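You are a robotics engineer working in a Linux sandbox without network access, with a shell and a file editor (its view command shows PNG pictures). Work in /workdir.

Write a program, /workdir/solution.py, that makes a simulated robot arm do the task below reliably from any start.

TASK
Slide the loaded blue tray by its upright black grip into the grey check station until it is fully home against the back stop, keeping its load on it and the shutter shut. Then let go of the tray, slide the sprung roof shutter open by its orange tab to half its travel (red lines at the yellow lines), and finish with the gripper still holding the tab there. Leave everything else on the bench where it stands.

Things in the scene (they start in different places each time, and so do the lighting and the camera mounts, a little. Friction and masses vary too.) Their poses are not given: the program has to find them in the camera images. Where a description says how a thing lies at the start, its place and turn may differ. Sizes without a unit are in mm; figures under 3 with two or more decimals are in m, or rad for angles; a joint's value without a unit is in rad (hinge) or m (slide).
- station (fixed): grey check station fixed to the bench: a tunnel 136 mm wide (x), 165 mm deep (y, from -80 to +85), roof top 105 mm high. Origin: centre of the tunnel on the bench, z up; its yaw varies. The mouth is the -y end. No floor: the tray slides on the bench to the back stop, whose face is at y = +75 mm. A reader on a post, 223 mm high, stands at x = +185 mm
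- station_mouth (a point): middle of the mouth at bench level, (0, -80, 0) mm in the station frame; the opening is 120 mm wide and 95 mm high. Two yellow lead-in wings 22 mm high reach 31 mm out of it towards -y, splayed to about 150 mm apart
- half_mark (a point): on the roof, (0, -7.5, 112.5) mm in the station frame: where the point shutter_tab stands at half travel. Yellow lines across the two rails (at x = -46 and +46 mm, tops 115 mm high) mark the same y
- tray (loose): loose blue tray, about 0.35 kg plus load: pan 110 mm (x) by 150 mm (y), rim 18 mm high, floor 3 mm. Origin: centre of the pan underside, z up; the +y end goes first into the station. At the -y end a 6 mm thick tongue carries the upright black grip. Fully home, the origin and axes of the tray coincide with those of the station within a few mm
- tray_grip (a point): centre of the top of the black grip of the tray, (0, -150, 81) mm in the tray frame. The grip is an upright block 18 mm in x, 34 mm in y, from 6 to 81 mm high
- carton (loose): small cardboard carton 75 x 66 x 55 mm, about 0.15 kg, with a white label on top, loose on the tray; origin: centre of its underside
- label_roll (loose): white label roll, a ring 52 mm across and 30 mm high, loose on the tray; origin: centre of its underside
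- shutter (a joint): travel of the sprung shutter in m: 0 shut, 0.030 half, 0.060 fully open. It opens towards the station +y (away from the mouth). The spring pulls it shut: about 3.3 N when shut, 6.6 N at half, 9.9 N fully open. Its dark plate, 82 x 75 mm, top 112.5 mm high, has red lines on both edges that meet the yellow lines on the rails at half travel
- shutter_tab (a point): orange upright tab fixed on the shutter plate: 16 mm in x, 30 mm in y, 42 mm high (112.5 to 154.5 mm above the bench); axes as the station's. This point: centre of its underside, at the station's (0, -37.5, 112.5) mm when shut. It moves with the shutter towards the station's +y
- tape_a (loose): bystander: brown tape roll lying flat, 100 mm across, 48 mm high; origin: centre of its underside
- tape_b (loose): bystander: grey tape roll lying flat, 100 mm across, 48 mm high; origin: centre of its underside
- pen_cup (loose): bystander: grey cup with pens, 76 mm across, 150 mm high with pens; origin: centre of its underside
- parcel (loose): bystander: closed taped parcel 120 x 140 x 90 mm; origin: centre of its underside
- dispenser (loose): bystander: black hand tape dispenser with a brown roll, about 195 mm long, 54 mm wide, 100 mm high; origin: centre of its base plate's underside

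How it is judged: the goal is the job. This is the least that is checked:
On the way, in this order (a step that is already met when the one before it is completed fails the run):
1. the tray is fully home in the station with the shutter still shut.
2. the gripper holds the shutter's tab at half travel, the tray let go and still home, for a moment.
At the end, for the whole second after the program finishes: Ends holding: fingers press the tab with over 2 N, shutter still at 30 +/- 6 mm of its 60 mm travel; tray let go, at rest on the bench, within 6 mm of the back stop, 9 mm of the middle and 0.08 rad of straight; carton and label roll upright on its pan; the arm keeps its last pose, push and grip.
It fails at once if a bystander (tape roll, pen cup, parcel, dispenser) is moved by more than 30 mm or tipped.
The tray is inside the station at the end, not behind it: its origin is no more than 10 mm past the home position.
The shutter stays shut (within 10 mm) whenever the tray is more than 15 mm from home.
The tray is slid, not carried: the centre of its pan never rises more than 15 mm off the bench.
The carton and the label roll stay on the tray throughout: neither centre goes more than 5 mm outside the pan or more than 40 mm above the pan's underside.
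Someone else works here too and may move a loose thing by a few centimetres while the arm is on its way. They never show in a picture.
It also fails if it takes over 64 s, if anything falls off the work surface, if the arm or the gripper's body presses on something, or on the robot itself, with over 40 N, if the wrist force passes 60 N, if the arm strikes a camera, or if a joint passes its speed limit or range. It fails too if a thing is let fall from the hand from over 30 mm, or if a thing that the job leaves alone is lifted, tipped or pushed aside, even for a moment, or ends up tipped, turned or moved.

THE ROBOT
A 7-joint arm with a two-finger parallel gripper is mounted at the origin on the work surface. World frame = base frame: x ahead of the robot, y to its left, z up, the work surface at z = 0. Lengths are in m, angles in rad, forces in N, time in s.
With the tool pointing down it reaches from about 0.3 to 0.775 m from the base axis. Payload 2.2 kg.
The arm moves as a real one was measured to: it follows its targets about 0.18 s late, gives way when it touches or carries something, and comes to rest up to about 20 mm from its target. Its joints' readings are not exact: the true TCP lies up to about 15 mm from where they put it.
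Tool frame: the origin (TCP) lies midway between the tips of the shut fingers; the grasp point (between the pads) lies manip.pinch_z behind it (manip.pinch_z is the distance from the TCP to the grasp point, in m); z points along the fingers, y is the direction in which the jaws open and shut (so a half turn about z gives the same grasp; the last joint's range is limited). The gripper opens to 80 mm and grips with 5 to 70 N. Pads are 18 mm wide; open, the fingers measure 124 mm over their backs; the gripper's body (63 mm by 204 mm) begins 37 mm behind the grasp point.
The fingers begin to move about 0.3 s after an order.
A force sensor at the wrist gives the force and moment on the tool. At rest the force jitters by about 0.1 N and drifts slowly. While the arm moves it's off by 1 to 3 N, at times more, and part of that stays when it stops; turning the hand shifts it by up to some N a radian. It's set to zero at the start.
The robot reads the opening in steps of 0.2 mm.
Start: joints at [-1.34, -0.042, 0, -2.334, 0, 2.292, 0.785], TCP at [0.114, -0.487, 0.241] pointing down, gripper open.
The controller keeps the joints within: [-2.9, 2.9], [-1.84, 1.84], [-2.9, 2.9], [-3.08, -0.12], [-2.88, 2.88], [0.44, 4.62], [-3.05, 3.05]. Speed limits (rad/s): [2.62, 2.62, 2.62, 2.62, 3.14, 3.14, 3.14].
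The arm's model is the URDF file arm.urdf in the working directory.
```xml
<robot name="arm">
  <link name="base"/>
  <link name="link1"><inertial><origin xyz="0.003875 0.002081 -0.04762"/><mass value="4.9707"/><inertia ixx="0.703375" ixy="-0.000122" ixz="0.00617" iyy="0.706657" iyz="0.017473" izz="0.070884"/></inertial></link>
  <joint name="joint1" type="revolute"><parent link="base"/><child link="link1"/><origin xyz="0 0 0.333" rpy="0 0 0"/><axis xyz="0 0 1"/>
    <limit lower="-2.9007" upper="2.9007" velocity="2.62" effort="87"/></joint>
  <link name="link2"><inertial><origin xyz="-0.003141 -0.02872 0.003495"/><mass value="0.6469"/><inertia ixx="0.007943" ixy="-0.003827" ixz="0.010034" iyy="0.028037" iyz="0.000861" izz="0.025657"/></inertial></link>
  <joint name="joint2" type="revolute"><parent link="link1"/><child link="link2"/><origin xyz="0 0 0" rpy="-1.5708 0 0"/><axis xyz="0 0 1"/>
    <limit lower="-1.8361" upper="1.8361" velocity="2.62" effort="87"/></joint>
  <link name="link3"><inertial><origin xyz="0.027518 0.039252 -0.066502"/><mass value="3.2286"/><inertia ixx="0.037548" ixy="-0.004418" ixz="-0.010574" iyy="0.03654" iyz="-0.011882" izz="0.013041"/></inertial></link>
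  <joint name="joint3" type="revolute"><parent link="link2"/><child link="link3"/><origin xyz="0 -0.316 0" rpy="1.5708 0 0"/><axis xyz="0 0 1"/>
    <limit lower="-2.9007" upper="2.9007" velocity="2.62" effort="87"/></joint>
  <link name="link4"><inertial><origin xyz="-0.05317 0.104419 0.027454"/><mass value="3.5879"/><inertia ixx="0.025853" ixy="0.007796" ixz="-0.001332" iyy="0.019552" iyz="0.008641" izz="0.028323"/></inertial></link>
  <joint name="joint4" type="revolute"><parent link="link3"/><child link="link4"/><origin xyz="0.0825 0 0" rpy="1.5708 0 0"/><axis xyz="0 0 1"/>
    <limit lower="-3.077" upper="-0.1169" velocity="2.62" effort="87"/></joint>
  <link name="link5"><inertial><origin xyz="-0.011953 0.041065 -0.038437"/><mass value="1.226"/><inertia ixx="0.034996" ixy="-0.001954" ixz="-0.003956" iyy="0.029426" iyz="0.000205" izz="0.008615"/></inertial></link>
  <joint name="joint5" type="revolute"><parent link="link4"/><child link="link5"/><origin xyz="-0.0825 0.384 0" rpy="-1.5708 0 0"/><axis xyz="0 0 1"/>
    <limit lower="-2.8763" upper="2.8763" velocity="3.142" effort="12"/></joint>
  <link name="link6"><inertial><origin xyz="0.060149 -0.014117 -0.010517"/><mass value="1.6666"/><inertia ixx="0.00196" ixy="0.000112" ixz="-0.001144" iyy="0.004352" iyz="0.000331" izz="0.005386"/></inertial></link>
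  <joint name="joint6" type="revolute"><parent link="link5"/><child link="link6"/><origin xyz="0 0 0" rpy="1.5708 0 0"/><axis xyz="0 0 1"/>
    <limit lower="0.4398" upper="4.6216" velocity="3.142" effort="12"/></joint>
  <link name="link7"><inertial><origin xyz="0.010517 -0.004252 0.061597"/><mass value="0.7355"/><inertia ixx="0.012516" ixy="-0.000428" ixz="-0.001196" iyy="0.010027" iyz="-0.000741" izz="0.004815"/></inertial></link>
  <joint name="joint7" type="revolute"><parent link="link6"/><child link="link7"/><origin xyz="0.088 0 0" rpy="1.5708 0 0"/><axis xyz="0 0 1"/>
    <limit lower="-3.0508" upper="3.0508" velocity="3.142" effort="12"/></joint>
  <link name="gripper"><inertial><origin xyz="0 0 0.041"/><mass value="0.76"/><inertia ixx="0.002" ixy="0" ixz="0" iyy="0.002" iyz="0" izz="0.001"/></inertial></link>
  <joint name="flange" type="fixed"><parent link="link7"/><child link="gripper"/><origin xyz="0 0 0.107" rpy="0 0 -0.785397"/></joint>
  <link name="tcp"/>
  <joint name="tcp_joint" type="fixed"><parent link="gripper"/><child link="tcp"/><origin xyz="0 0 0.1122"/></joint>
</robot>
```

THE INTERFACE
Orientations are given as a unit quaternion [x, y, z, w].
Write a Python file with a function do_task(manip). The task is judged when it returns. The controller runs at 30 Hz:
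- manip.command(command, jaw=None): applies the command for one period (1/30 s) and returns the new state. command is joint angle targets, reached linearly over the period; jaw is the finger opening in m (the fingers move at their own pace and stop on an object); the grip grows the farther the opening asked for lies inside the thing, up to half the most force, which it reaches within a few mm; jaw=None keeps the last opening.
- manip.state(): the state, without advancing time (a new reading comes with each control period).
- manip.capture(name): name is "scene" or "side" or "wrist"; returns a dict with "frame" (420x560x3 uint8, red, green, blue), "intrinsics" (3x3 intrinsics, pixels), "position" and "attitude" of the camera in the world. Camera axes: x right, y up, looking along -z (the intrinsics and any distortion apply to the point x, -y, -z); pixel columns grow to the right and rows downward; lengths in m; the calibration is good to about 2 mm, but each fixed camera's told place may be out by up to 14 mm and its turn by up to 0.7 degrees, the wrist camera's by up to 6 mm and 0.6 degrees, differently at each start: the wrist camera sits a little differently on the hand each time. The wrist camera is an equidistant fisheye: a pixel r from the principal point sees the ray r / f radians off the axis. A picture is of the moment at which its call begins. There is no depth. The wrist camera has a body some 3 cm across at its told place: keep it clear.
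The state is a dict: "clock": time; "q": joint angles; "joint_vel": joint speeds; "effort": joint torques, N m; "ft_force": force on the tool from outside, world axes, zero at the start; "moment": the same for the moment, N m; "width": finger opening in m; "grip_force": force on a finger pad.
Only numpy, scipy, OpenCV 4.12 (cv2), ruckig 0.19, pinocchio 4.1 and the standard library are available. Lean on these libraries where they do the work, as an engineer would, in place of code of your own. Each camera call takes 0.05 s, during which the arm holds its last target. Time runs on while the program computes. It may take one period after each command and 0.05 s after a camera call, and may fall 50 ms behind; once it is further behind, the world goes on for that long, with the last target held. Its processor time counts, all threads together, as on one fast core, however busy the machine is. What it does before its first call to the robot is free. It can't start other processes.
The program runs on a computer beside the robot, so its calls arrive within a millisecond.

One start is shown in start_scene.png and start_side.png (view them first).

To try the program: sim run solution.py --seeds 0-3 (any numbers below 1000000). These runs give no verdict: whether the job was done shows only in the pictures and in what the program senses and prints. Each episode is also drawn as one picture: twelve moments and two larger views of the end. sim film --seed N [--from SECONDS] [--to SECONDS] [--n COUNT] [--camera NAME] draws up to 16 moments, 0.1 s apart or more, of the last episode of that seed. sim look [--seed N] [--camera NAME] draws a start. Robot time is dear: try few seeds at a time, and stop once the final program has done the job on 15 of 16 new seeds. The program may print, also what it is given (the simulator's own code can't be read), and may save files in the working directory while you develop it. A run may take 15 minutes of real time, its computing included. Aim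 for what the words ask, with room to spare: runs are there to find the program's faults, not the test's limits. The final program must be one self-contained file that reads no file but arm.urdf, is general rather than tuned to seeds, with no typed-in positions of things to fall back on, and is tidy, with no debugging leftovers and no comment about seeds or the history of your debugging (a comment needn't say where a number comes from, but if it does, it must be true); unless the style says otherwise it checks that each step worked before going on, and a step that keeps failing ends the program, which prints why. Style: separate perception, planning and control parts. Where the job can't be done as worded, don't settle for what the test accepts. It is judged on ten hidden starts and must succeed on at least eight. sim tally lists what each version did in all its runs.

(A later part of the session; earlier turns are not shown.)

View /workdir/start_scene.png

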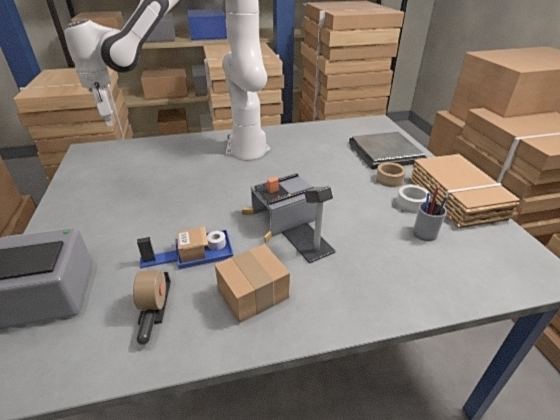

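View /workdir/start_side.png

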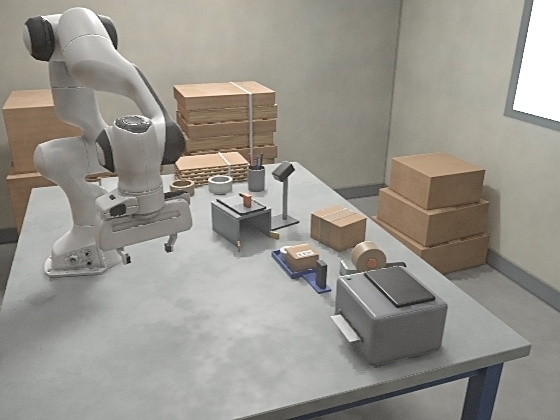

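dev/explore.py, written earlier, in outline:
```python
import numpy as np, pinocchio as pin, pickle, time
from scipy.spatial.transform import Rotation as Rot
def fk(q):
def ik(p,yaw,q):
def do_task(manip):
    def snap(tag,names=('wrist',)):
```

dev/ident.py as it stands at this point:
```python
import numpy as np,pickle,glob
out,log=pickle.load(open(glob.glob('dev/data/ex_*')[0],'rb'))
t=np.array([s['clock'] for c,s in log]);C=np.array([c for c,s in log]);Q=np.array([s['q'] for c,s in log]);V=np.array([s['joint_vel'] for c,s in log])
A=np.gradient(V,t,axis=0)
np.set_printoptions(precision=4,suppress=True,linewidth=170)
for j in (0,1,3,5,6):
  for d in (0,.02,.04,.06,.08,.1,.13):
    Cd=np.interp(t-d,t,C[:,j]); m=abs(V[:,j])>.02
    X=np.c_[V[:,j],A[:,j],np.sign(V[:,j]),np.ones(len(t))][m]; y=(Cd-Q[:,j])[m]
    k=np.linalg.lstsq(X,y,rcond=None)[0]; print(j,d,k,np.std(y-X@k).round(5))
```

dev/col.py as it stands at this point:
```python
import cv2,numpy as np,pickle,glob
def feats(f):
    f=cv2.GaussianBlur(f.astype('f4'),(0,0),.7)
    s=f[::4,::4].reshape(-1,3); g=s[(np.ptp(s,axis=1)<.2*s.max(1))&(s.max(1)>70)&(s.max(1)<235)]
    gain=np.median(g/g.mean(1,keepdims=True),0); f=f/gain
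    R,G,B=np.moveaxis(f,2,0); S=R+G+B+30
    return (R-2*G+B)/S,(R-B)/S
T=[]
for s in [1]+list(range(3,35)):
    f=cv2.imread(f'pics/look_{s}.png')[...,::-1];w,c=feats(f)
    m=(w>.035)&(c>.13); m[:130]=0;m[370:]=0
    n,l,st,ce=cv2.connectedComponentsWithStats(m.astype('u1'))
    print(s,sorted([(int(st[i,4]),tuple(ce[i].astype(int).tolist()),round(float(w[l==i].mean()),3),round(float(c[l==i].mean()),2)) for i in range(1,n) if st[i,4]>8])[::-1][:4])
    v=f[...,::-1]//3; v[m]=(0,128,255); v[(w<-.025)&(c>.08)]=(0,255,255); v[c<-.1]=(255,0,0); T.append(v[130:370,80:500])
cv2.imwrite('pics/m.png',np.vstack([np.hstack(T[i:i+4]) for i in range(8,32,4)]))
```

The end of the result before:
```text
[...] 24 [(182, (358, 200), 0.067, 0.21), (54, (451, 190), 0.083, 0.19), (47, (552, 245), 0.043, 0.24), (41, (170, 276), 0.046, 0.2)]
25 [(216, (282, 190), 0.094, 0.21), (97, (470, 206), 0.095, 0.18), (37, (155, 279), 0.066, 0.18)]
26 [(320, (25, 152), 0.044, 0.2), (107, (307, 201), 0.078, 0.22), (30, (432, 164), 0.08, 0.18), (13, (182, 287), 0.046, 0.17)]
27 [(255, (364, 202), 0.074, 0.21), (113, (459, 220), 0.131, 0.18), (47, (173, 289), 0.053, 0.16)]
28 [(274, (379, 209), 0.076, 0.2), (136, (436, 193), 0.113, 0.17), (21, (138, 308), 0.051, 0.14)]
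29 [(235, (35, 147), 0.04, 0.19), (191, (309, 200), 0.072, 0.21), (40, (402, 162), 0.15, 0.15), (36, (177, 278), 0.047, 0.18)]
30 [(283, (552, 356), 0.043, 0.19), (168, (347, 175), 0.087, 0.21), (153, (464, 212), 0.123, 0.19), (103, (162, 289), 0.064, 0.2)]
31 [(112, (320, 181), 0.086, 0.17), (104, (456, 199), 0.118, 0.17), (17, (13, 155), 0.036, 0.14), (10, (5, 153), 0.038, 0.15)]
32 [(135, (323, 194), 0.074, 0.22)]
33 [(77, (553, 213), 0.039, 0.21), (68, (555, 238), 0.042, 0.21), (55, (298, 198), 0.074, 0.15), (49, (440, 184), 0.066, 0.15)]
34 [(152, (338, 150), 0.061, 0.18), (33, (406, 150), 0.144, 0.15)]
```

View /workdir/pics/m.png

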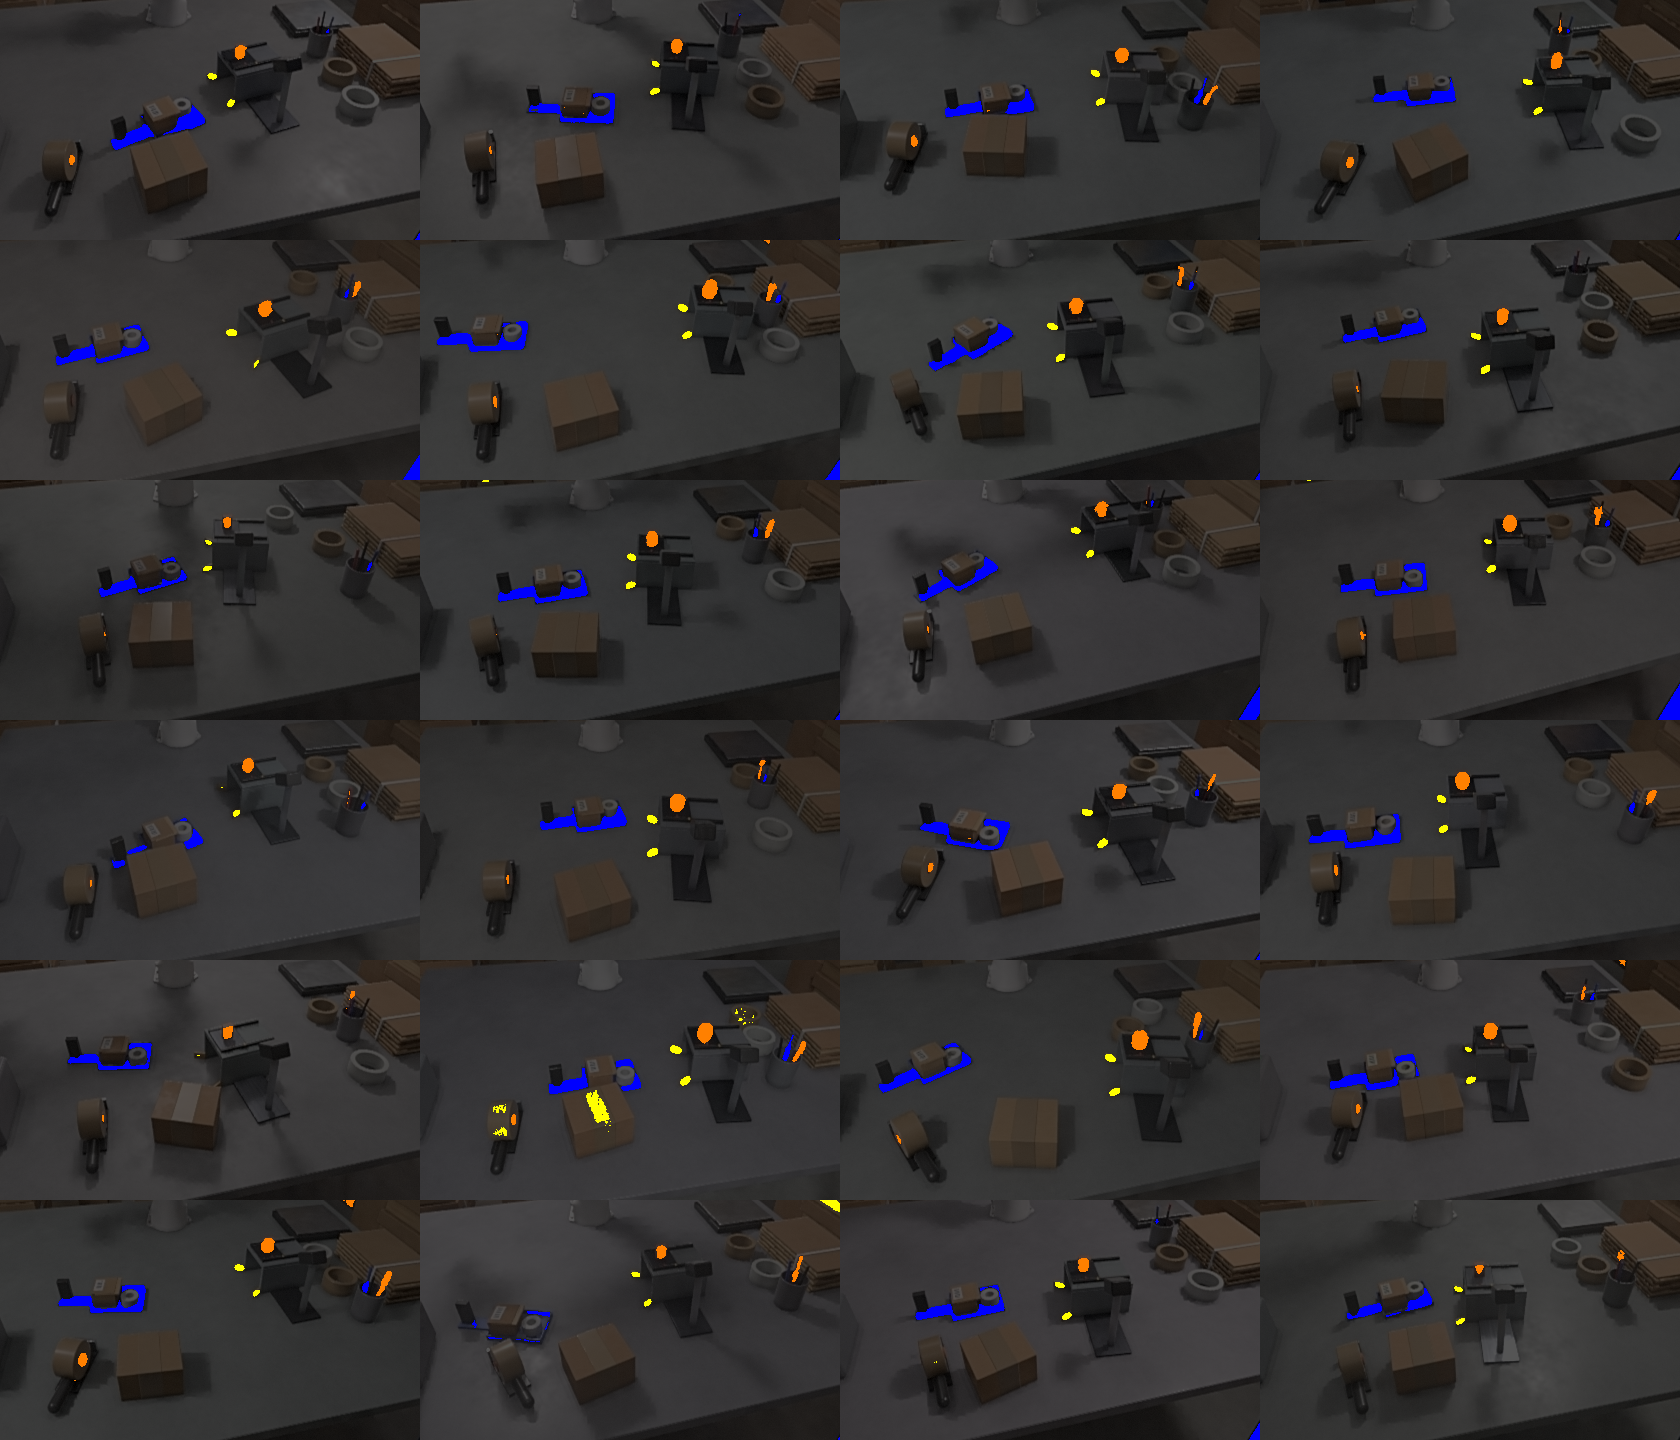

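```bash
cd /workdir; cat > dev/p1_head.py <<'E'
"""Slide the loaded tray home into the check station, then hold the shutter half open.

Parts: perception (pictures to poses), planning (poses to paths), control (paths to
joint commands) and the task that ties them together. Units are m, rad, N and s.
"""
from collections import deque
from dataclasses import dataclass
from itertools import product

import cv2
import numpy as np
import pinocchio as pin
from ruckig import InputParameter, Ruckig, Trajectory
from scipy.interpolate import CubicSpline
from scipy.ndimage import map_coordinates
from scipy.optimize import least_squares
from scipy.spatial.transform import Rotation

cv2.setNumThreads(1)


class TaskError(Exception):
    """A step failed and cannot be put right."""


# ======================================================================================
# Geometry: the shapes of the things, each in its own frame
# ======================================================================================

def box(x, y, z):
    """The eight corners of a box, from its extent along each axis."""
    return np.array(list(product(x, y, z)), float)


def turn(yaw):
    c, s = np.cos(yaw), np.sin(yaw)
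    return np.array([[c, -s, 0.0], [s, c, 0.0], [0.0, 0.0, 1.0]])


def wrap(angle):
    return (angle + np.pi) % (2 * np.pi) - np.pi


@dataclass(frozen=True)
class Pose:
    """An upright frame. For a thing on the bench, z is where the robot sees the bench."""
    x: float
    y: float
    z: float
    yaw: float

    @property
    def origin(self):
        return np.array([self.x, self.y, self.z])

    def vector(self):
        return np.array([self.x, self.y, self.z, self.yaw])

    def axis(self, index):
        return turn(self.yaw)[:, index]

    def to_world(self, points):
        return np.asarray(points) @ turn(self.yaw).T + self.origin

    def to_local(self, points):
        return (np.asarray(points) - self.origin) @ turn(self.yaw)

    def compose(self, local):
        return Pose(*self.to_world(local.origin), self.yaw + local.yaw)

    def relative(self, other):
        """The other pose, expressed in this frame."""
        return Pose(*self.to_local(other.origin), wrap(other.yaw - self.yaw))


PAN = box((-0.055, 0.055), (-0.075, 0.075), (0.0, 0.018))
TONGUE = box((-0.020, 0.020), (-0.175, -0.075), (0.0, 0.006))
GRIP = box((-0.009, 0.009), (-0.167, -0.133), (0.006, 0.081))
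LOAD = box((-0.050, 0.050), (-0.075, 0.075), (0.0, 0.060))
GRIP_Y, GRIP_WIDTH = -0.150, 0.018

TUNNEL = box((-0.068, 0.068), (-0.080, 0.085), (0.0, 0.115))
READER = box((0.068, 0.230), (-0.050, 0.050), (0.0, 0.010))
WINGS = [np.array([[side * (x + thickness), y, z]
                   for x, y in ((0.060, -0.080), (0.075, -0.111))
                   for thickness in (0.0, 0.005) for z in (0.0, 0.022)]) for side in (-1, 1)]
WING_TIP_Y = -0.111
TAB = box((-0.008, 0.008), (-0.0525, -0.0225), (0.1125, 0.1545))
TAB_Y, TAB_WIDTH = -0.0375, 0.016
YELLOW_LINES = np.array([[-0.046, -0.0075, 0.115], [0.046, -0.0075, 0.115]])
RED_LINES = np.array([[-0.035, TAB_Y, 0.1125], [0.035, TAB_Y, 0.1125]])
HALF_TRAVEL = 0.030


E
cat > dev/p2_perc.py <<'E'
# ======================================================================================
# Perception
# ======================================================================================

class Picture:
    """One camera frame, with its projection and white-balanced colour channels."""

    def __init__(self, shot, fisheye):
        self.fisheye = fisheye
        intrinsics = np.asarray(shot["intrinsics"])
        self.focal, self.centre = np.diag(intrinsics)[:2], intrinsics[:2, 2]
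        self.position = np.asarray(shot["position"], float)
        self.rotation = Rotation.from_quat(shot["attitude"]).as_matrix() * [1, -1, -1]

        rgb = cv2.GaussianBlur(shot["frame"].astype(np.float32), (0, 0), 0.7)
        sample = rgb[::6, ::6].reshape(-1, 3)
        top = sample.max(axis=1)
        grey = sample[(np.ptp(sample, axis=1) < 0.2 * top) & (top > 40) & (top < 245)]
        rgb /= np.median(grey / grey.mean(axis=1, keepdims=True), axis=0)
        red, green, blue = cv2.split(rgb)
        total = red + green + blue + 30
        self.shade = (total - 30) / np.median(grey.sum(axis=1))   # the bench is near 1
        self.blueness = blue - red
        self.warmth = (red - blue) / total                        # blue < 0 < cardboard
        self.redness = (red - 2 * green + blue) / total           # yellow < 0 < orange

    def project(self, points):
        local = (np.asarray(points) - self.position) @ self.rotation
        if self.fisheye:
            radius = np.maximum(np.hypot(local[..., 0], local[..., 1]), 1e-9)
            scale = np.arctan2(radius, local[..., 2]) / radius
        else:
            scale = 1 / np.maximum(local[..., 2], 1e-3)
        return local[..., :2] * scale[..., None] * self.focal + self.centre

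    def back_project(self, pixels, height):
        """Where the rays of the pixels cross the level plane at the given height."""
        flat = (np.reshape(pixels, (-1, 2)) - self.centre) / self.focal
        if self.fisheye:
            angle = np.linalg.norm(flat, axis=1, keepdims=True)
            rays = np.hstack([flat * np.sinc(angle / np.pi), np.cos(angle)])
        else:
            rays = np.hstack([flat, np.ones((len(flat), 1))])
        rays = rays @ self.rotation.T
        return self.position + rays * (height - self.position[2]) / np.minimum(rays[:, 2:], -1e-3)

    @staticmethod
    def sample(channel, pixels):
        """The channel's values at the pixels; NaN outside the frame."""
        return map_coordinates(channel, [pixels[..., 1], pixels[..., 0]], order=1, cval=np.nan)

    def hull(self, points):
        return cv2.convexHull(self.project(points).astype(np.float32))

    def middle(self, points):
        """The pixel at the middle of a point's or a convex body's image."""
        if np.ndim(points) == 1:
            return self.project(points)
        moments = cv2.moments(self.hull(points))
        return np.array([moments["m10"], moments["m01"]]) / moments["m00"]

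    def cover(self, bodies, margin):
        """Mask of the pixels that the convex bodies cover, grown by a margin in pixels."""
        mask = np.zeros(self.shade.shape, np.uint8)
        for body in bodies:
            cv2.fillConvexPoly(mask, np.round(self.hull(body)).astype(np.int32), 1)
        return cv2.dilate(mask, np.ones((2 * margin + 1,) * 2, np.uint8)) > 0

    def blobs(self, colour):
        """Centres and areas of the patches of one colour."""
        warmth, redness = self.warmth, self.redness
        mask = {"orange": (redness > 0.035) & (warmth > 0.12) & (redness < 0.7 * warmth),
                "red": (redness > 0.045) & (warmth > 0.035) & (redness > 0.7 * warmth),
                "yellow": (redness < -0.02) & (warmth > 0.06)}[colour]
        _, _, stats, centres = cv2.connectedComponentsWithStats(mask.astype(np.uint8))
        areas = stats[1:, cv2.CC_STAT_AREA]
        return centres[1:][areas >= 8], areas[areas >= 8]


def within_reach(points):
    radius = np.hypot(points[..., 0], points[..., 1])
    return (radius > 0.25) & (radius < 0.85)


def bench_grid(centre, half_cells, cell, height):
    """World points of a square level grid; columns run along x and rows along y."""
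    steps = np.arange(-half_cells, half_cells + 1) * cell
    x, y = np.meshgrid(centre[0] + steps, centre[1] + steps)
    return np.dstack([x, y, np.full_like(x, height)])


def draw_footprints(raster, bodies, corner, cell):
    for body in bodies:
        outline = np.round((body[:, :2] - corner[:2]) / cell).astype(np.int32)
        cv2.fillConvexPoly(raster, cv2.convexHull(outline), 1)
    return raster


# ---- the tray ----

def spot_tray(picture):
    """Rough tray pose from a distant view: look about the largest blue patch in reach."""
    grid = bench_grid((0, 0), 170, 0.005, 0.01)
    blue = (picture.sample(picture.warmth, picture.project(grid)) < -0.05) & within_reach(grid)
    density = cv2.GaussianBlur(blue.astype(np.float32), (0, 0), 8)
    density[grid[..., 0] < 0] = 0     # the bench lies ahead of the robot
    if density.max() < 0.05:
        return None
    centre = grid.reshape(-1, 3)[density.argmax()]
    return match_tray(picture, Pose(centre[0], centre[1], 0.0, 0.0), 0.12, np.pi)


def match_tray(picture, guess, reach, swing):
    """The pose near a guess whose footprint covers the most blue and the least bare bench."""
    cell, half = 0.003, 60
    grid = bench_grid(guess.origin, half + int(reach / cell), cell, guess.z + 0.01)
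    pixels = picture.project(grid)
    warmth, shade = picture.sample(picture.warmth, pixels), picture.sample(picture.shade, pixels)
    evidence = (warmth < -0.05).astype(np.float32)
    evidence[(np.abs(warmth) < 0.025) & (shade > 0.6) & (shade < 1.3)] = -0.3
    best_score, best = 0.0, None
    for yaw in guess.yaw + np.arange(-swing, swing, 0.05):
        template = draw_footprints(np.zeros((2 * half + 1,) * 2, np.float32),
                                   [PAN @ turn(yaw).T, TONGUE @ turn(yaw).T],
                                   np.full(2, -half * cell), cell)
        _, score, _, (col, row) = cv2.minMaxLoc(cv2.matchTemplate(evidence, template, cv2.TM_CCORR))
        if score > best_score:
            best_score, best = score, Pose(*grid[row + half, col + half, :2], guess.z, yaw)
    return best


def tray_outline(eye):
    """Points on the tray's silhouette, and their outward normals, for an eye in its frame."""
    points, normals = [], []
    for body, axis, sign in product((PAN, TONGUE), (0, 1), (-1, 1)):
        if body is TONGUE and (axis, sign) == (1, 1):
            continue
        low, high = body.min(axis=0), body.max(axis=0)
        along = np.arange(low[1 - axis] + 0.004, high[1 - axis] - 0.003, 0.003)
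        if body is PAN and (axis, sign) == (1, -1):
            along = along[np.abs(along) > TONGUE[:, 0].max() + 0.004]
        face = high[axis] if sign > 0 else low[axis]
        side = np.zeros((len(along), 3))
        side[:, axis], side[:, 1 - axis] = face, along
        side[:, 2] = low[2] if sign * (eye[axis] - face) > 0 else high[2]
        points.append(side)
        normals.append(np.tile(sign * np.eye(3)[axis], (len(along), 1)))
    return np.vstack(points), np.vstack(normals)


def blue_edges(picture, pixels, normals, reach):
    """Along each normal, the offset of the outermost step from blue to grey (NaN if none)."""
    step, flank = 0.5, 6
    offsets = np.arange(-reach - flank * step, reach + (flank + 1) * step, step)
    lines = pixels[:, None] + offsets[:, None] * normals[:, None]
    blueness, warmth, shade = (picture.sample(channel, lines) for channel in
                               (picture.blueness, picture.warmth, picture.shade))
    fall = -np.gradient(blueness, axis=1)
    before, here, after = (fall[:, flank + k:len(offsets) - flank + k] for k in (-1, 0, 1))
    inside, outside = np.s_[:, :-2 * flank], np.s_[:, 2 * flank:]
    edge = ((here > 1.0) & (here >= before) & (here > after) & (warmth[inside] < -0.04)
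            & (np.abs(warmth[outside]) < 0.04 + 0.15 * np.abs(warmth[inside]))
            & (shade[outside] > 0.3))
    at = np.arange(len(pixels)), edge.shape[1] - 1 - edge[:, ::-1].argmax(axis=1)
    bend = np.minimum(before[at] - 2 * here[at] + after[at], -1e-6)
    found = offsets[flank + at[1]] + 0.5 * step * (before[at] - after[at]) / bend
    return np.where(edge.any(axis=1), found, np.nan)


def fit_tray(picture, guess, height_spread, min_edges=40):
    """Refine a tray pose on the edges of its silhouette; None if they do not bear it out."""
    pose = guess
    for reach in (16, 8, 4, 3):
        points, outward = tray_outline(pose.to_local(picture.position))
        pixels = picture.project(pose.to_world(points))
        along = picture.project(pose.to_world(points + 0.001 * np.cross(outward, [0, 0, 1]))) - pixels
        normals = along[:, ::-1] * [1, -1] / np.linalg.norm(along, axis=1, keepdims=True)
        offsets = blue_edges(picture, pixels, normals, reach)
        hidden = picture.cover([pose.to_world(GRIP)], 3).astype(np.float32)
        seen = np.isfinite(offsets) & (picture.sample(hidden, pixels) == 0)
        if seen.sum() < min_edges:
            return None
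        points, normals = points[seen], normals[seen]
        edges = pixels[seen] + offsets[seen, None] * normals

        def misfit(vector):
            gaps = (picture.project(Pose(*vector).to_world(points)) - edges) * normals
            prior = (vector - guess.vector()) / [0.03, 0.03, height_spread, 0.3]
            return np.r_[gaps.sum(axis=1), prior]

        fit = least_squares(misfit, pose.vector(), loss="soft_l1", f_scale=reach / 6,
                            x_scale=[1, 1, 1, 10], max_nfev=15)
        pose = Pose(*fit.x)
    return pose if np.sum(np.abs(fit.fun[:-4]) < 1.5) >= min_edges else None


def find_tray(picture, guess, height_spread):
    """The tray in a wrist picture, even if it has been shifted from the guess."""
    rough = match_tray(picture, guess, 0.08, 0.6)
    return rough and fit_tray(picture, rough, height_spread)


# ---- the station ----

def spot_station(picture):
    """Rough station poses from a distant view, best first: a tab with wings below it."""
    centres, areas = picture.blobs("orange")
    yellow = picture.blobs("yellow")[0]
    ranked = []
    for tab, area in zip(picture.back_project(centres, TAB[:, 2].mean()), areas):
        if not within_reach(tab):
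            continue
        expected_area = cv2.contourArea(picture.hull(TAB - TAB.mean(axis=0) + tab))
        score, pose = align_station(picture, tab, [(wing.mean(axis=0), yellow) for wing in WINGS], 5)
        ranked.append((score + min(area / expected_area, 1.0), pose))
    return [pose for _, pose in sorted(ranked, key=lambda entry: -entry[0])]


def align_station(picture, tab, marks, tolerance):
    """Turn the station about its tab until its marks (point, candidate pixels) fit best."""
    poses = [Pose(*(tab - turn(yaw) @ TAB.mean(axis=0)), yaw)
             for yaw in np.arange(-np.pi, np.pi, 0.04)]
    scores = np.zeros(len(poses))
    for point, found in marks:
        if len(found):
            expected = picture.project([pose.to_world(point) for pose in poses])
            gaps = np.linalg.norm(expected[:, None] - found, axis=2).min(axis=1)
            scores += np.exp(-0.5 * (gaps / tolerance) ** 2)
    return scores.max(), poses[scores.argmax()]


def station_marks(travel):
    """The station's coloured marks: (colour, point or body, accuracy in pixels)."""
    slide = np.array([0.0, travel, 0.0])
    return ([("yellow", line, 1.0) for line in YELLOW_LINES]
            + [("red", line + slide, 1.0) for line in RED_LINES]
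            + [("yellow", wing, 3.0) for wing in WINGS] + [("orange", TAB + slide, 4.0)])


def fit_station(picture, guess, travel, mark_count=7):
    """Refine the station's pose and the shutter's travel; None if the marks do not fit.

    A mark_count of 4 uses only the red and yellow lines.
    """
    found = {colour: picture.blobs(colour)[0] for colour in ("yellow", "red", "orange")}
    start = vector = np.r_[guess.vector(), travel]

    def expected(vector):
        pose = Pose(*vector[:4])
        return np.array([picture.middle(pose.to_world(shape))
                         for _, shape, _ in station_marks(vector[4])[:mark_count]])

    marks = station_marks(travel)[:mark_count]
    accuracy = np.array([[mark[2]] for mark in marks])
    for gate in (30, 8):
        matches = np.full((mark_count, 2), np.nan)
        for index, (pixel, (colour, _, _)) in enumerate(zip(expected(vector), marks)):
            gaps = np.linalg.norm(found[colour] - pixel, axis=1)
            if len(gaps) and gaps.min() < gate:
                matches[index] = found[colour][gaps.argmin()]
        seen = np.isfinite(matches[:, 0])
        if not seen[:2].any() or not seen[2:4].any() or seen.sum() < min(mark_count - 1, 5):
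            return None

        def misfit(vector):
            gaps = ((expected(vector) - matches) / accuracy)[seen]
            return np.r_[gaps.ravel(), (vector - start) / [0.03, 0.03, 0.02, 0.3, 0.03]]

        vector = least_squares(misfit, vector, loss="soft_l1", max_nfev=15,
                               jac=lambda v: approx_fprime(v, misfit, 1e-4)).x
    return Pose(*vector[:4]), vector[4]


def find_station(picture):
    """The station's pose and the shutter's travel from a wrist picture over it, or None."""
    centres, areas = picture.blobs("orange")
    marks = [(np.reshape(shape, (-1, 3)).mean(axis=0), picture.blobs(colour)[0])
             for colour, shape, _ in station_marks(0.0)[:-1]]
    tabs = picture.back_project(centres[np.argsort(-areas)[:4]], TAB[:, 2].mean())
    guesses = [align_station(picture, tab, marks, 10) for tab in tabs]
    if not guesses:
        return None
    return fit_station(picture, max(guesses, key=lambda guess: guess[0])[1], 0.0)


# ---- everything else ----

class ClearanceMap:
    """Distance over the bench to the nearest obstacle.

    A cell is taken if some picture shows something brown or black there and none shows
    bare bench. The station is drawn in from its known shape.
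    """
    CELL = 0.004

    def __init__(self, views, station, centre):
        """views: (picture, world bodies that hide the bench in it) pairs."""
        grid = bench_grid(centre, 130, self.CELL, station.z)
        self.corner = grid[0, 0]
        taken, bare = np.zeros((2,) + grid.shape[:2], bool)
        for picture, bodies in views:
            pixels = picture.project(grid)
            visible = picture.sample(picture.cover(bodies, 6).astype(np.float32), pixels) == 0
            thing = ((picture.sample(picture.warmth, pixels) > 0.05)
                     | (picture.sample(picture.shade, pixels) < 0.35))
            taken |= visible & thing
            bare |= visible & ~thing
        raster = cv2.morphologyEx((taken & ~bare).astype(np.uint8), cv2.MORPH_OPEN, np.ones((3, 3)))
        draw_footprints(raster, [station.to_world(body) for body in (TUNNEL, READER, *WINGS)],
                        self.corner, self.CELL)
        outside, inside = (cv2.distanceTransform(mask, cv2.DIST_L2, cv2.DIST_MASK_PRECISE)
                           for mask in (1 - raster, raster))
        self.distance = (outside - inside).astype(float) * self.CELL

    def at(self, points):
        cells = (points[..., :2] - self.corner[:2]) / self.CELL
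        return map_coordinates(self.distance, [cells[..., 1], cells[..., 0]], order=1, mode="nearest")


E
sed -i 's/import least_squares/import approx_fprime, least_squares/' dev/p1_head.py
cat dev/p1_head.py dev/p2_perc.py > dev/perc.py
cat > dev/t1.py <<'E'
import sys,pickle,glob,time; sys.path.insert(0,'dev')
from perc import *
np.set_printoptions(precision=4,suppress=True,linewidth=170)
out,log=pickle.load(open(glob.glob('dev/data/ex_*')[0],'rb'))
sc=Picture(out[0],False)
t=time.time();tr=spot_tray(sc); print(tr.vector(),time.time()-t); st=spot_station(sc); print([s.vector() for s in st],time.time()-t)
sd=Picture(out[1],False);print(spot_tray(sd).vector(),[s.vector() for s in spot_station(sd)])
ims=[]
for c in [c for c in out if c['name']=='wrist'][1:]:
    t=time.time();p=Picture(c,True); r=find_tray(p,tr,.02); t1=time.time(); s=find_station(p)
    print(c['tag'],r and r.vector(),s and (s[0].vector(),s[1]),round(t1-t,2),round(time.time()-t1,2))
    im=cv2.resize(c['frame'][...,::-1],None,fx=2,fy=2,interpolation=cv2.INTER_CUBIC)
    if r:
        for u in p.project(r.to_world(tray_outline(r.to_local(p.position))[0])): cv2.circle(im,tuple(np.round(u*2+.5).astype(int).tolist()),1,(0,255,0),-1)
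    if s:
        for col,sh,_ in station_marks(s[1]):
            for u in p.project(s[0].to_world(np.reshape(sh,(-1,3)))): cv2.circle(im,tuple(np.round(u*2+.5).astype(int).tolist()),1,(0,255,0),-1)
    ims.append(im[:,300:1100])
cv2.imwrite('pics/m.png',np.vstack([np.hstack([ims[0],ims[1]]),np.hstack([ims[3],ims[5]])]))
E
python3 dev/t1.py
```

View /workdir/pics/m.png

```text
[ 0.477  -0.042   0.      0.1584] 0.21610641479492188
[array([ 0.5047,  0.2396,  0.    , -0.3016]), array([-0.6126,  0.5025,  0.    ,  0.4984]), array([ 0.2885,  0.7483,  0.    , -1.1816]), array([ 0.0503, -0.7354,  0.    , -3.1416]), array([-0.0741, -0.3422,  0.    , -2.5016]), array([-0.5113, -0.2984,  0.    , -2.6216]), array([-0.2365,  0.105 ,  0.    ,  3.0184]), array([-0.0698, -0.2712,  0.    , -2.5816]), array([-0.1925, -0.6612,  0.    , -3.1416]), array([-0.1952, -0.7879,  0.    , -3.1416]), array([ 0.4633,  0.7214,  0.    , -1.3416]), array([0.4542, 0.5056, 0.    , 0.4584]), array([-0.343 , -0.7619,  0.    , -3.1416]), array([-0.0264, -0.3022,  0.    , -2.5416]), array([-0.1871, -0.8616,  0.    , -3.1416]), array([-0.0847, -0.7333,  0.    , -3.1416]), array([ 0.796 , -0.2899,  0.    , -1.9016]), array([-0.1371, -0.3188,  0.    , -2.5416]), array([-0.0974, -0.3092,  0.    , -2.5416]), array([ 0.515 , -0.7068,  0.    , -3.1416])] 0.2981705665588379
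[ 0.474  -0.067   0.      0.1584] [array([ 0.5244,  0.2174, -0.    , -0.3016]), array([-0.2723,  0.6538, -0.    ,  0.6984]), array([ 0.4591,  0.4391, -0.    ,  0.6984]), array([ 0.6018, -0.5151, -0.    ,  2.8584])]
p0 [ 0.4935 -0.0636  0.0081  0.1647] None 0.06 0.02
p1 [ 0.4989 -0.0604  0.0092  0.1619] None 0.07 0.02
p2 [ 0.5019 -0.0578  0.012   0.1573] None 0.06 0.02
p3 [ 0.5033 -0.0544  0.0134  0.1604] (array([ 0.5424,  0.2184,  0.0115, -0.2808]), np.float64(0.000520193222989173)) 0.06 0.04
p4 [ 0.503  -0.0467  0.0123  0.1602] (array([ 0.5416,  0.2273,  0.01  , -0.2609]), np.float64(-0.00021927527650136334)) 0.06 0.04
p5 [ 0.4957 -0.0517  0.0057  0.1697] None 0.06 0.03
```

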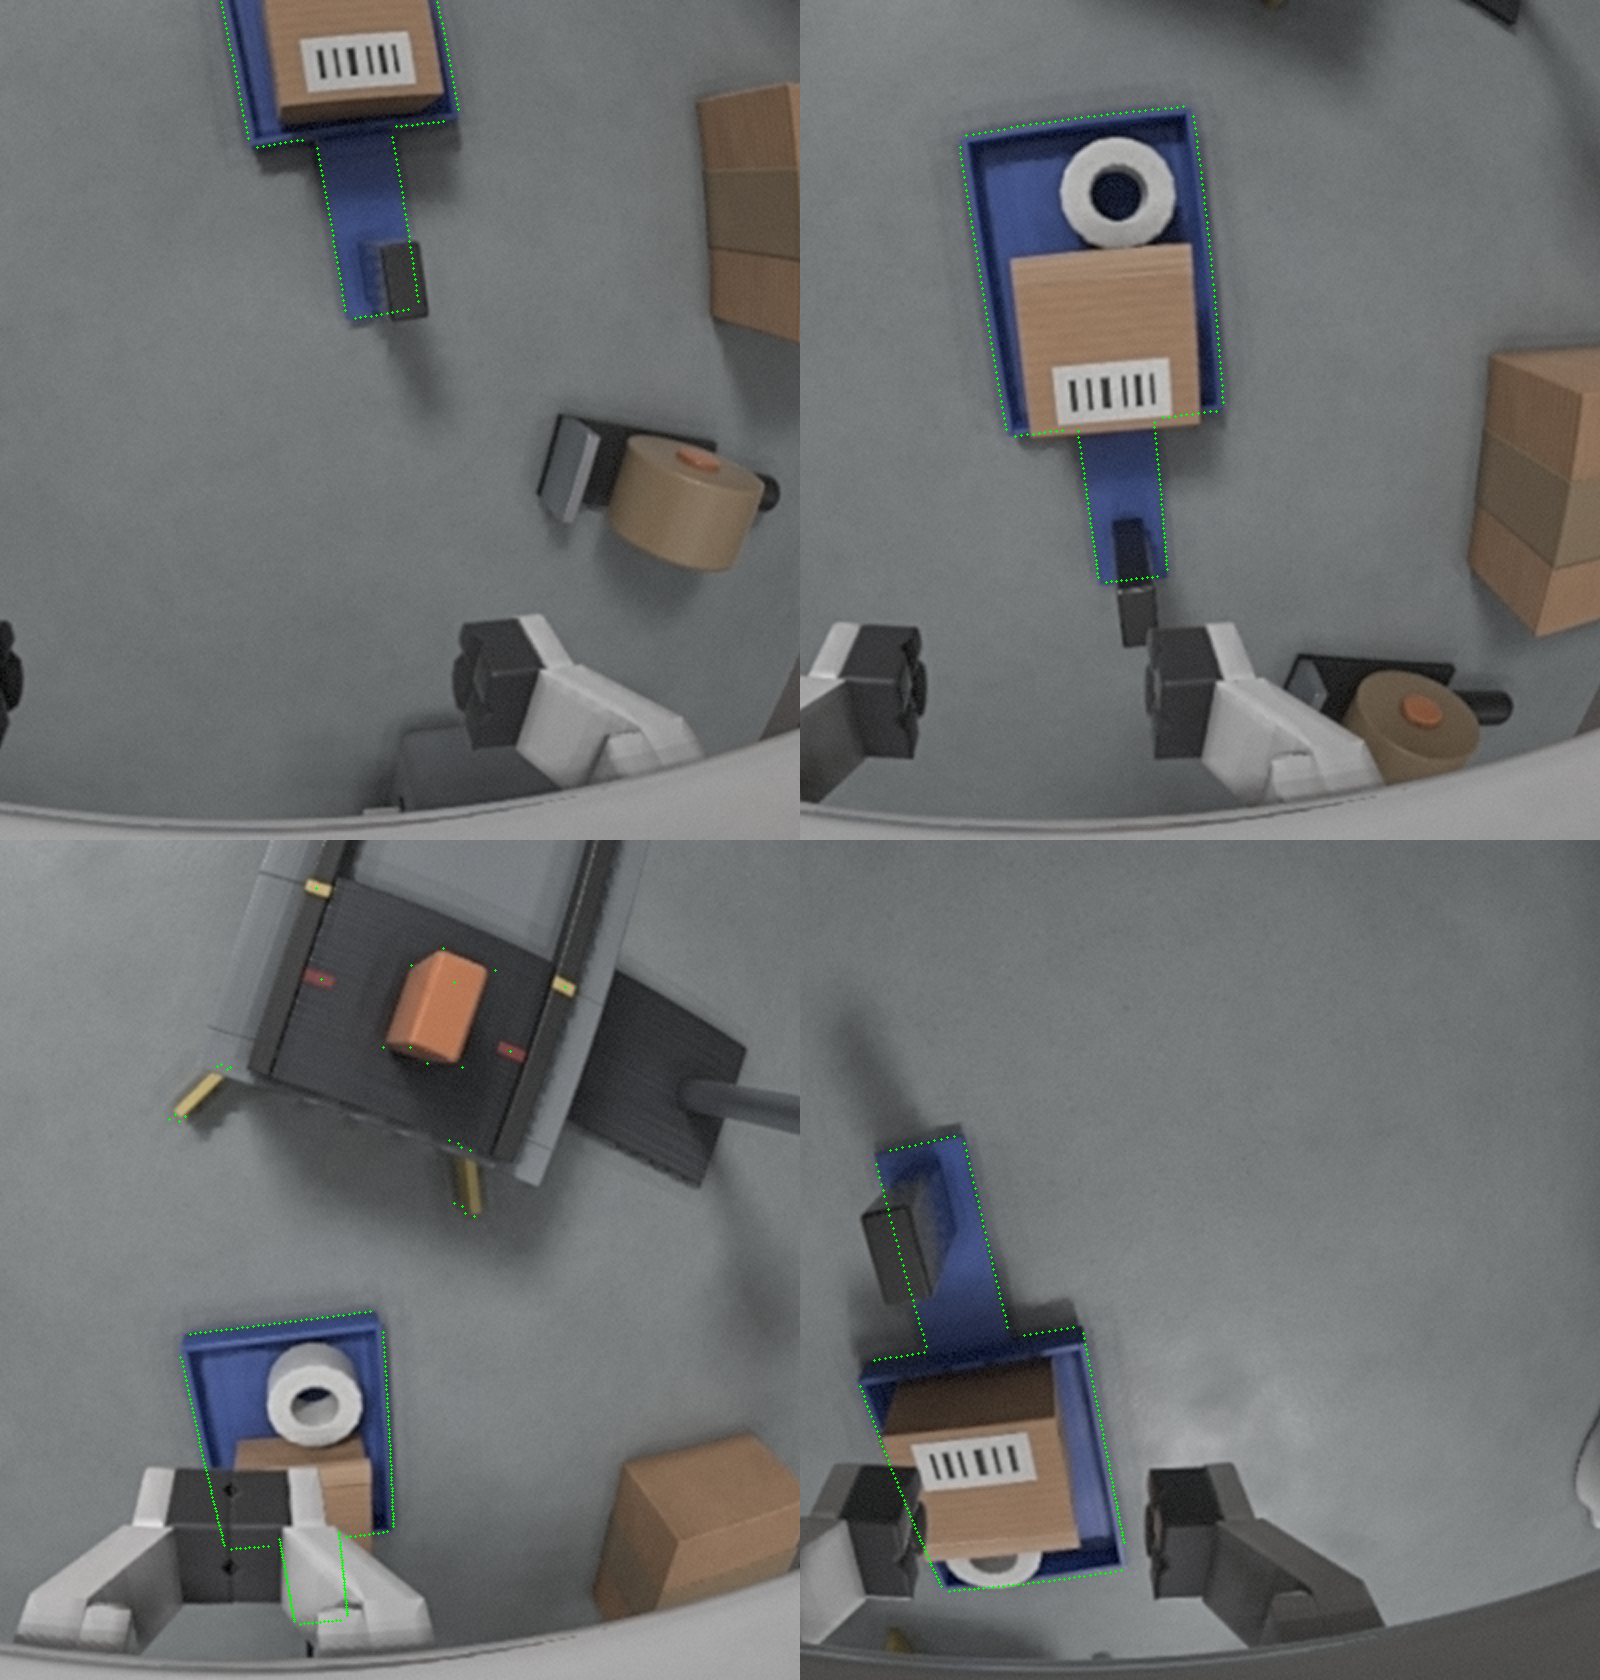

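```bash
cd /workdir; cat > dev/t2.py <<'E'
import sys,pickle,glob,time,copy; sys.path.insert(0,'dev')
from perc import *
from explore import fk
np.set_printoptions(precision=4,suppress=True,linewidth=170)
out,log=pickle.load(open(glob.glob('dev/data/ex_*')[0],'rb'))
sc=Picture(out[0],False);tr=spot_tray(sc)
obs=[]
for c in [c for c in out if c['name']=='wrist'][1:]:
    p=Picture(c,True); r=find_tray(p,tr,.02); s=find_station(p)
    pts,ow=tray_outline(r.to_local(p.position)); px=p.project(r.to_world(pts))
    al=p.project(r.to_world(pts+.001*np.cross(ow,[0,0,1])))-px; n=al[:,::-1]*[1,-1]/np.linalg.norm(al,axis=1,keepdims=True)
    o=blue_edges(p,px,n,5);k=np.isfinite(o)
    T=fk(c['q']); M=T.inverse()*pin.SE3(p.rotation,p.position)
    so=None
    if s:
        P=np.vstack([YELLOW_LINES,RED_LINES]); B=np.vstack([p.blobs('yellow')[0],p.blobs('red')[0]])
        so=np.array([B[np.linalg.norm(B-u,axis=1).argmin()] for u in p.project(s[0].to_world(P))]); S=s[0]
        print(np.round(so-p.project(s[0].to_world(P)),1).ravel())
    obs.append((p,c['q'],M,pts[k],n[k],px[k]+o[k,None]*n[k],so))
def run(use,sr,st,sq):
    def res(v,show=False):
        R=[]
        for p,q,M,pts,n,e,so in [obs[i] for i in use]:
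            T=fk(q+v[14:21])*pin.SE3(pin.exp3(v[8:11]),np.zeros(3))*pin.SE3(np.eye(3),v[11:14])*M
            p=copy.copy(p);p.rotation=T.rotation;p.position=T.translation
            R.append(((p.project(Pose(*v[:4]).to_world(pts))-e)*n).sum(1)/2)
            if show: print('  tray',np.median(abs(R[-1]*2)).round(2),end='')
            if so is not None:
                R.append((p.project(Pose(*v[4:8]).to_world(P))-so).ravel())
                if show: print(' st',np.abs(R[-1]).max().round(2),end='')
        return np.r_[np.concatenate(R),v[8:11]/sr,v[11:14]/st,v[14:]/sq,(v[2]-v[6])/.001]
    f=least_squares(res,np.r_[r.vector(),S.vector(),np.zeros(13)],loss='soft_l1',x_scale=.01);res(f.x,True);print('\n',f.x[:8],'\n',f.x[8:14],f.x[14:])
run(range(4),1e-6,1e-6,1e-6);run(range(4),.02,1e-6,1e-6);run(range(6),.02,.005,1e-6);run(range(6),.008,.004,.01)
E
python3 dev/t2.py
```

```text
[ 1.4  0.4 -0.9 -0.5 -1.3 -1.3  1.  -0.1]
[-0.2 -0.6 -0.1  0.   2.7  0.3 -0.3 -0.4]
  tray 3.87  tray 1.26  tray 1.1  tray 1.57 st 2.75
 [ 0.5001 -0.0602  0.0045  0.1429  0.544   0.2194  0.0056 -0.2853] 
 [-0.  0.  0.  0. -0.  0.] [-0.  0. -0. -0.  0. -0.  0.]
  tray 0.5  tray 0.49  tray 0.62  tray 0.68 st 2.62
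 [ 0.4988 -0.055   0.0071  0.1314  0.5469  0.2203  0.008  -0.3161] 
 [ 0.0036  0.0222  0.0288  0.     -0.      0.    ] [-0.  0.  0. -0. -0. -0.  0.]
  tray 0.32  tray 0.31  tray 0.93  tray 1.06 st 2.17  tray 1.05 st 3.19  tray 0.59
 [ 0.4994 -0.0557 -0.0219  0.1336  0.5466  0.2219 -0.021  -0.3081] 
 [-0.0018 -0.0003  0.0295  0.0049 -0.0004  0.0286] [-0.  0.  0. -0.  0. -0.  0.]
  tray 0.25  tray 0.11  tray 0.24  tray 0.16 st 1.35  tray 0.16 st 1.98  tray 0.25
 [ 0.4883 -0.0452  0.0013  0.156   0.5314  0.2274  0.0008 -0.2923] 
 [-0.0025  0.0003 -0.001   0.0041 -0.0007  0.0002] [ 0.      0.0036  0.0057 -0.0153  0.0212 -0.0038 -0.0016]
```

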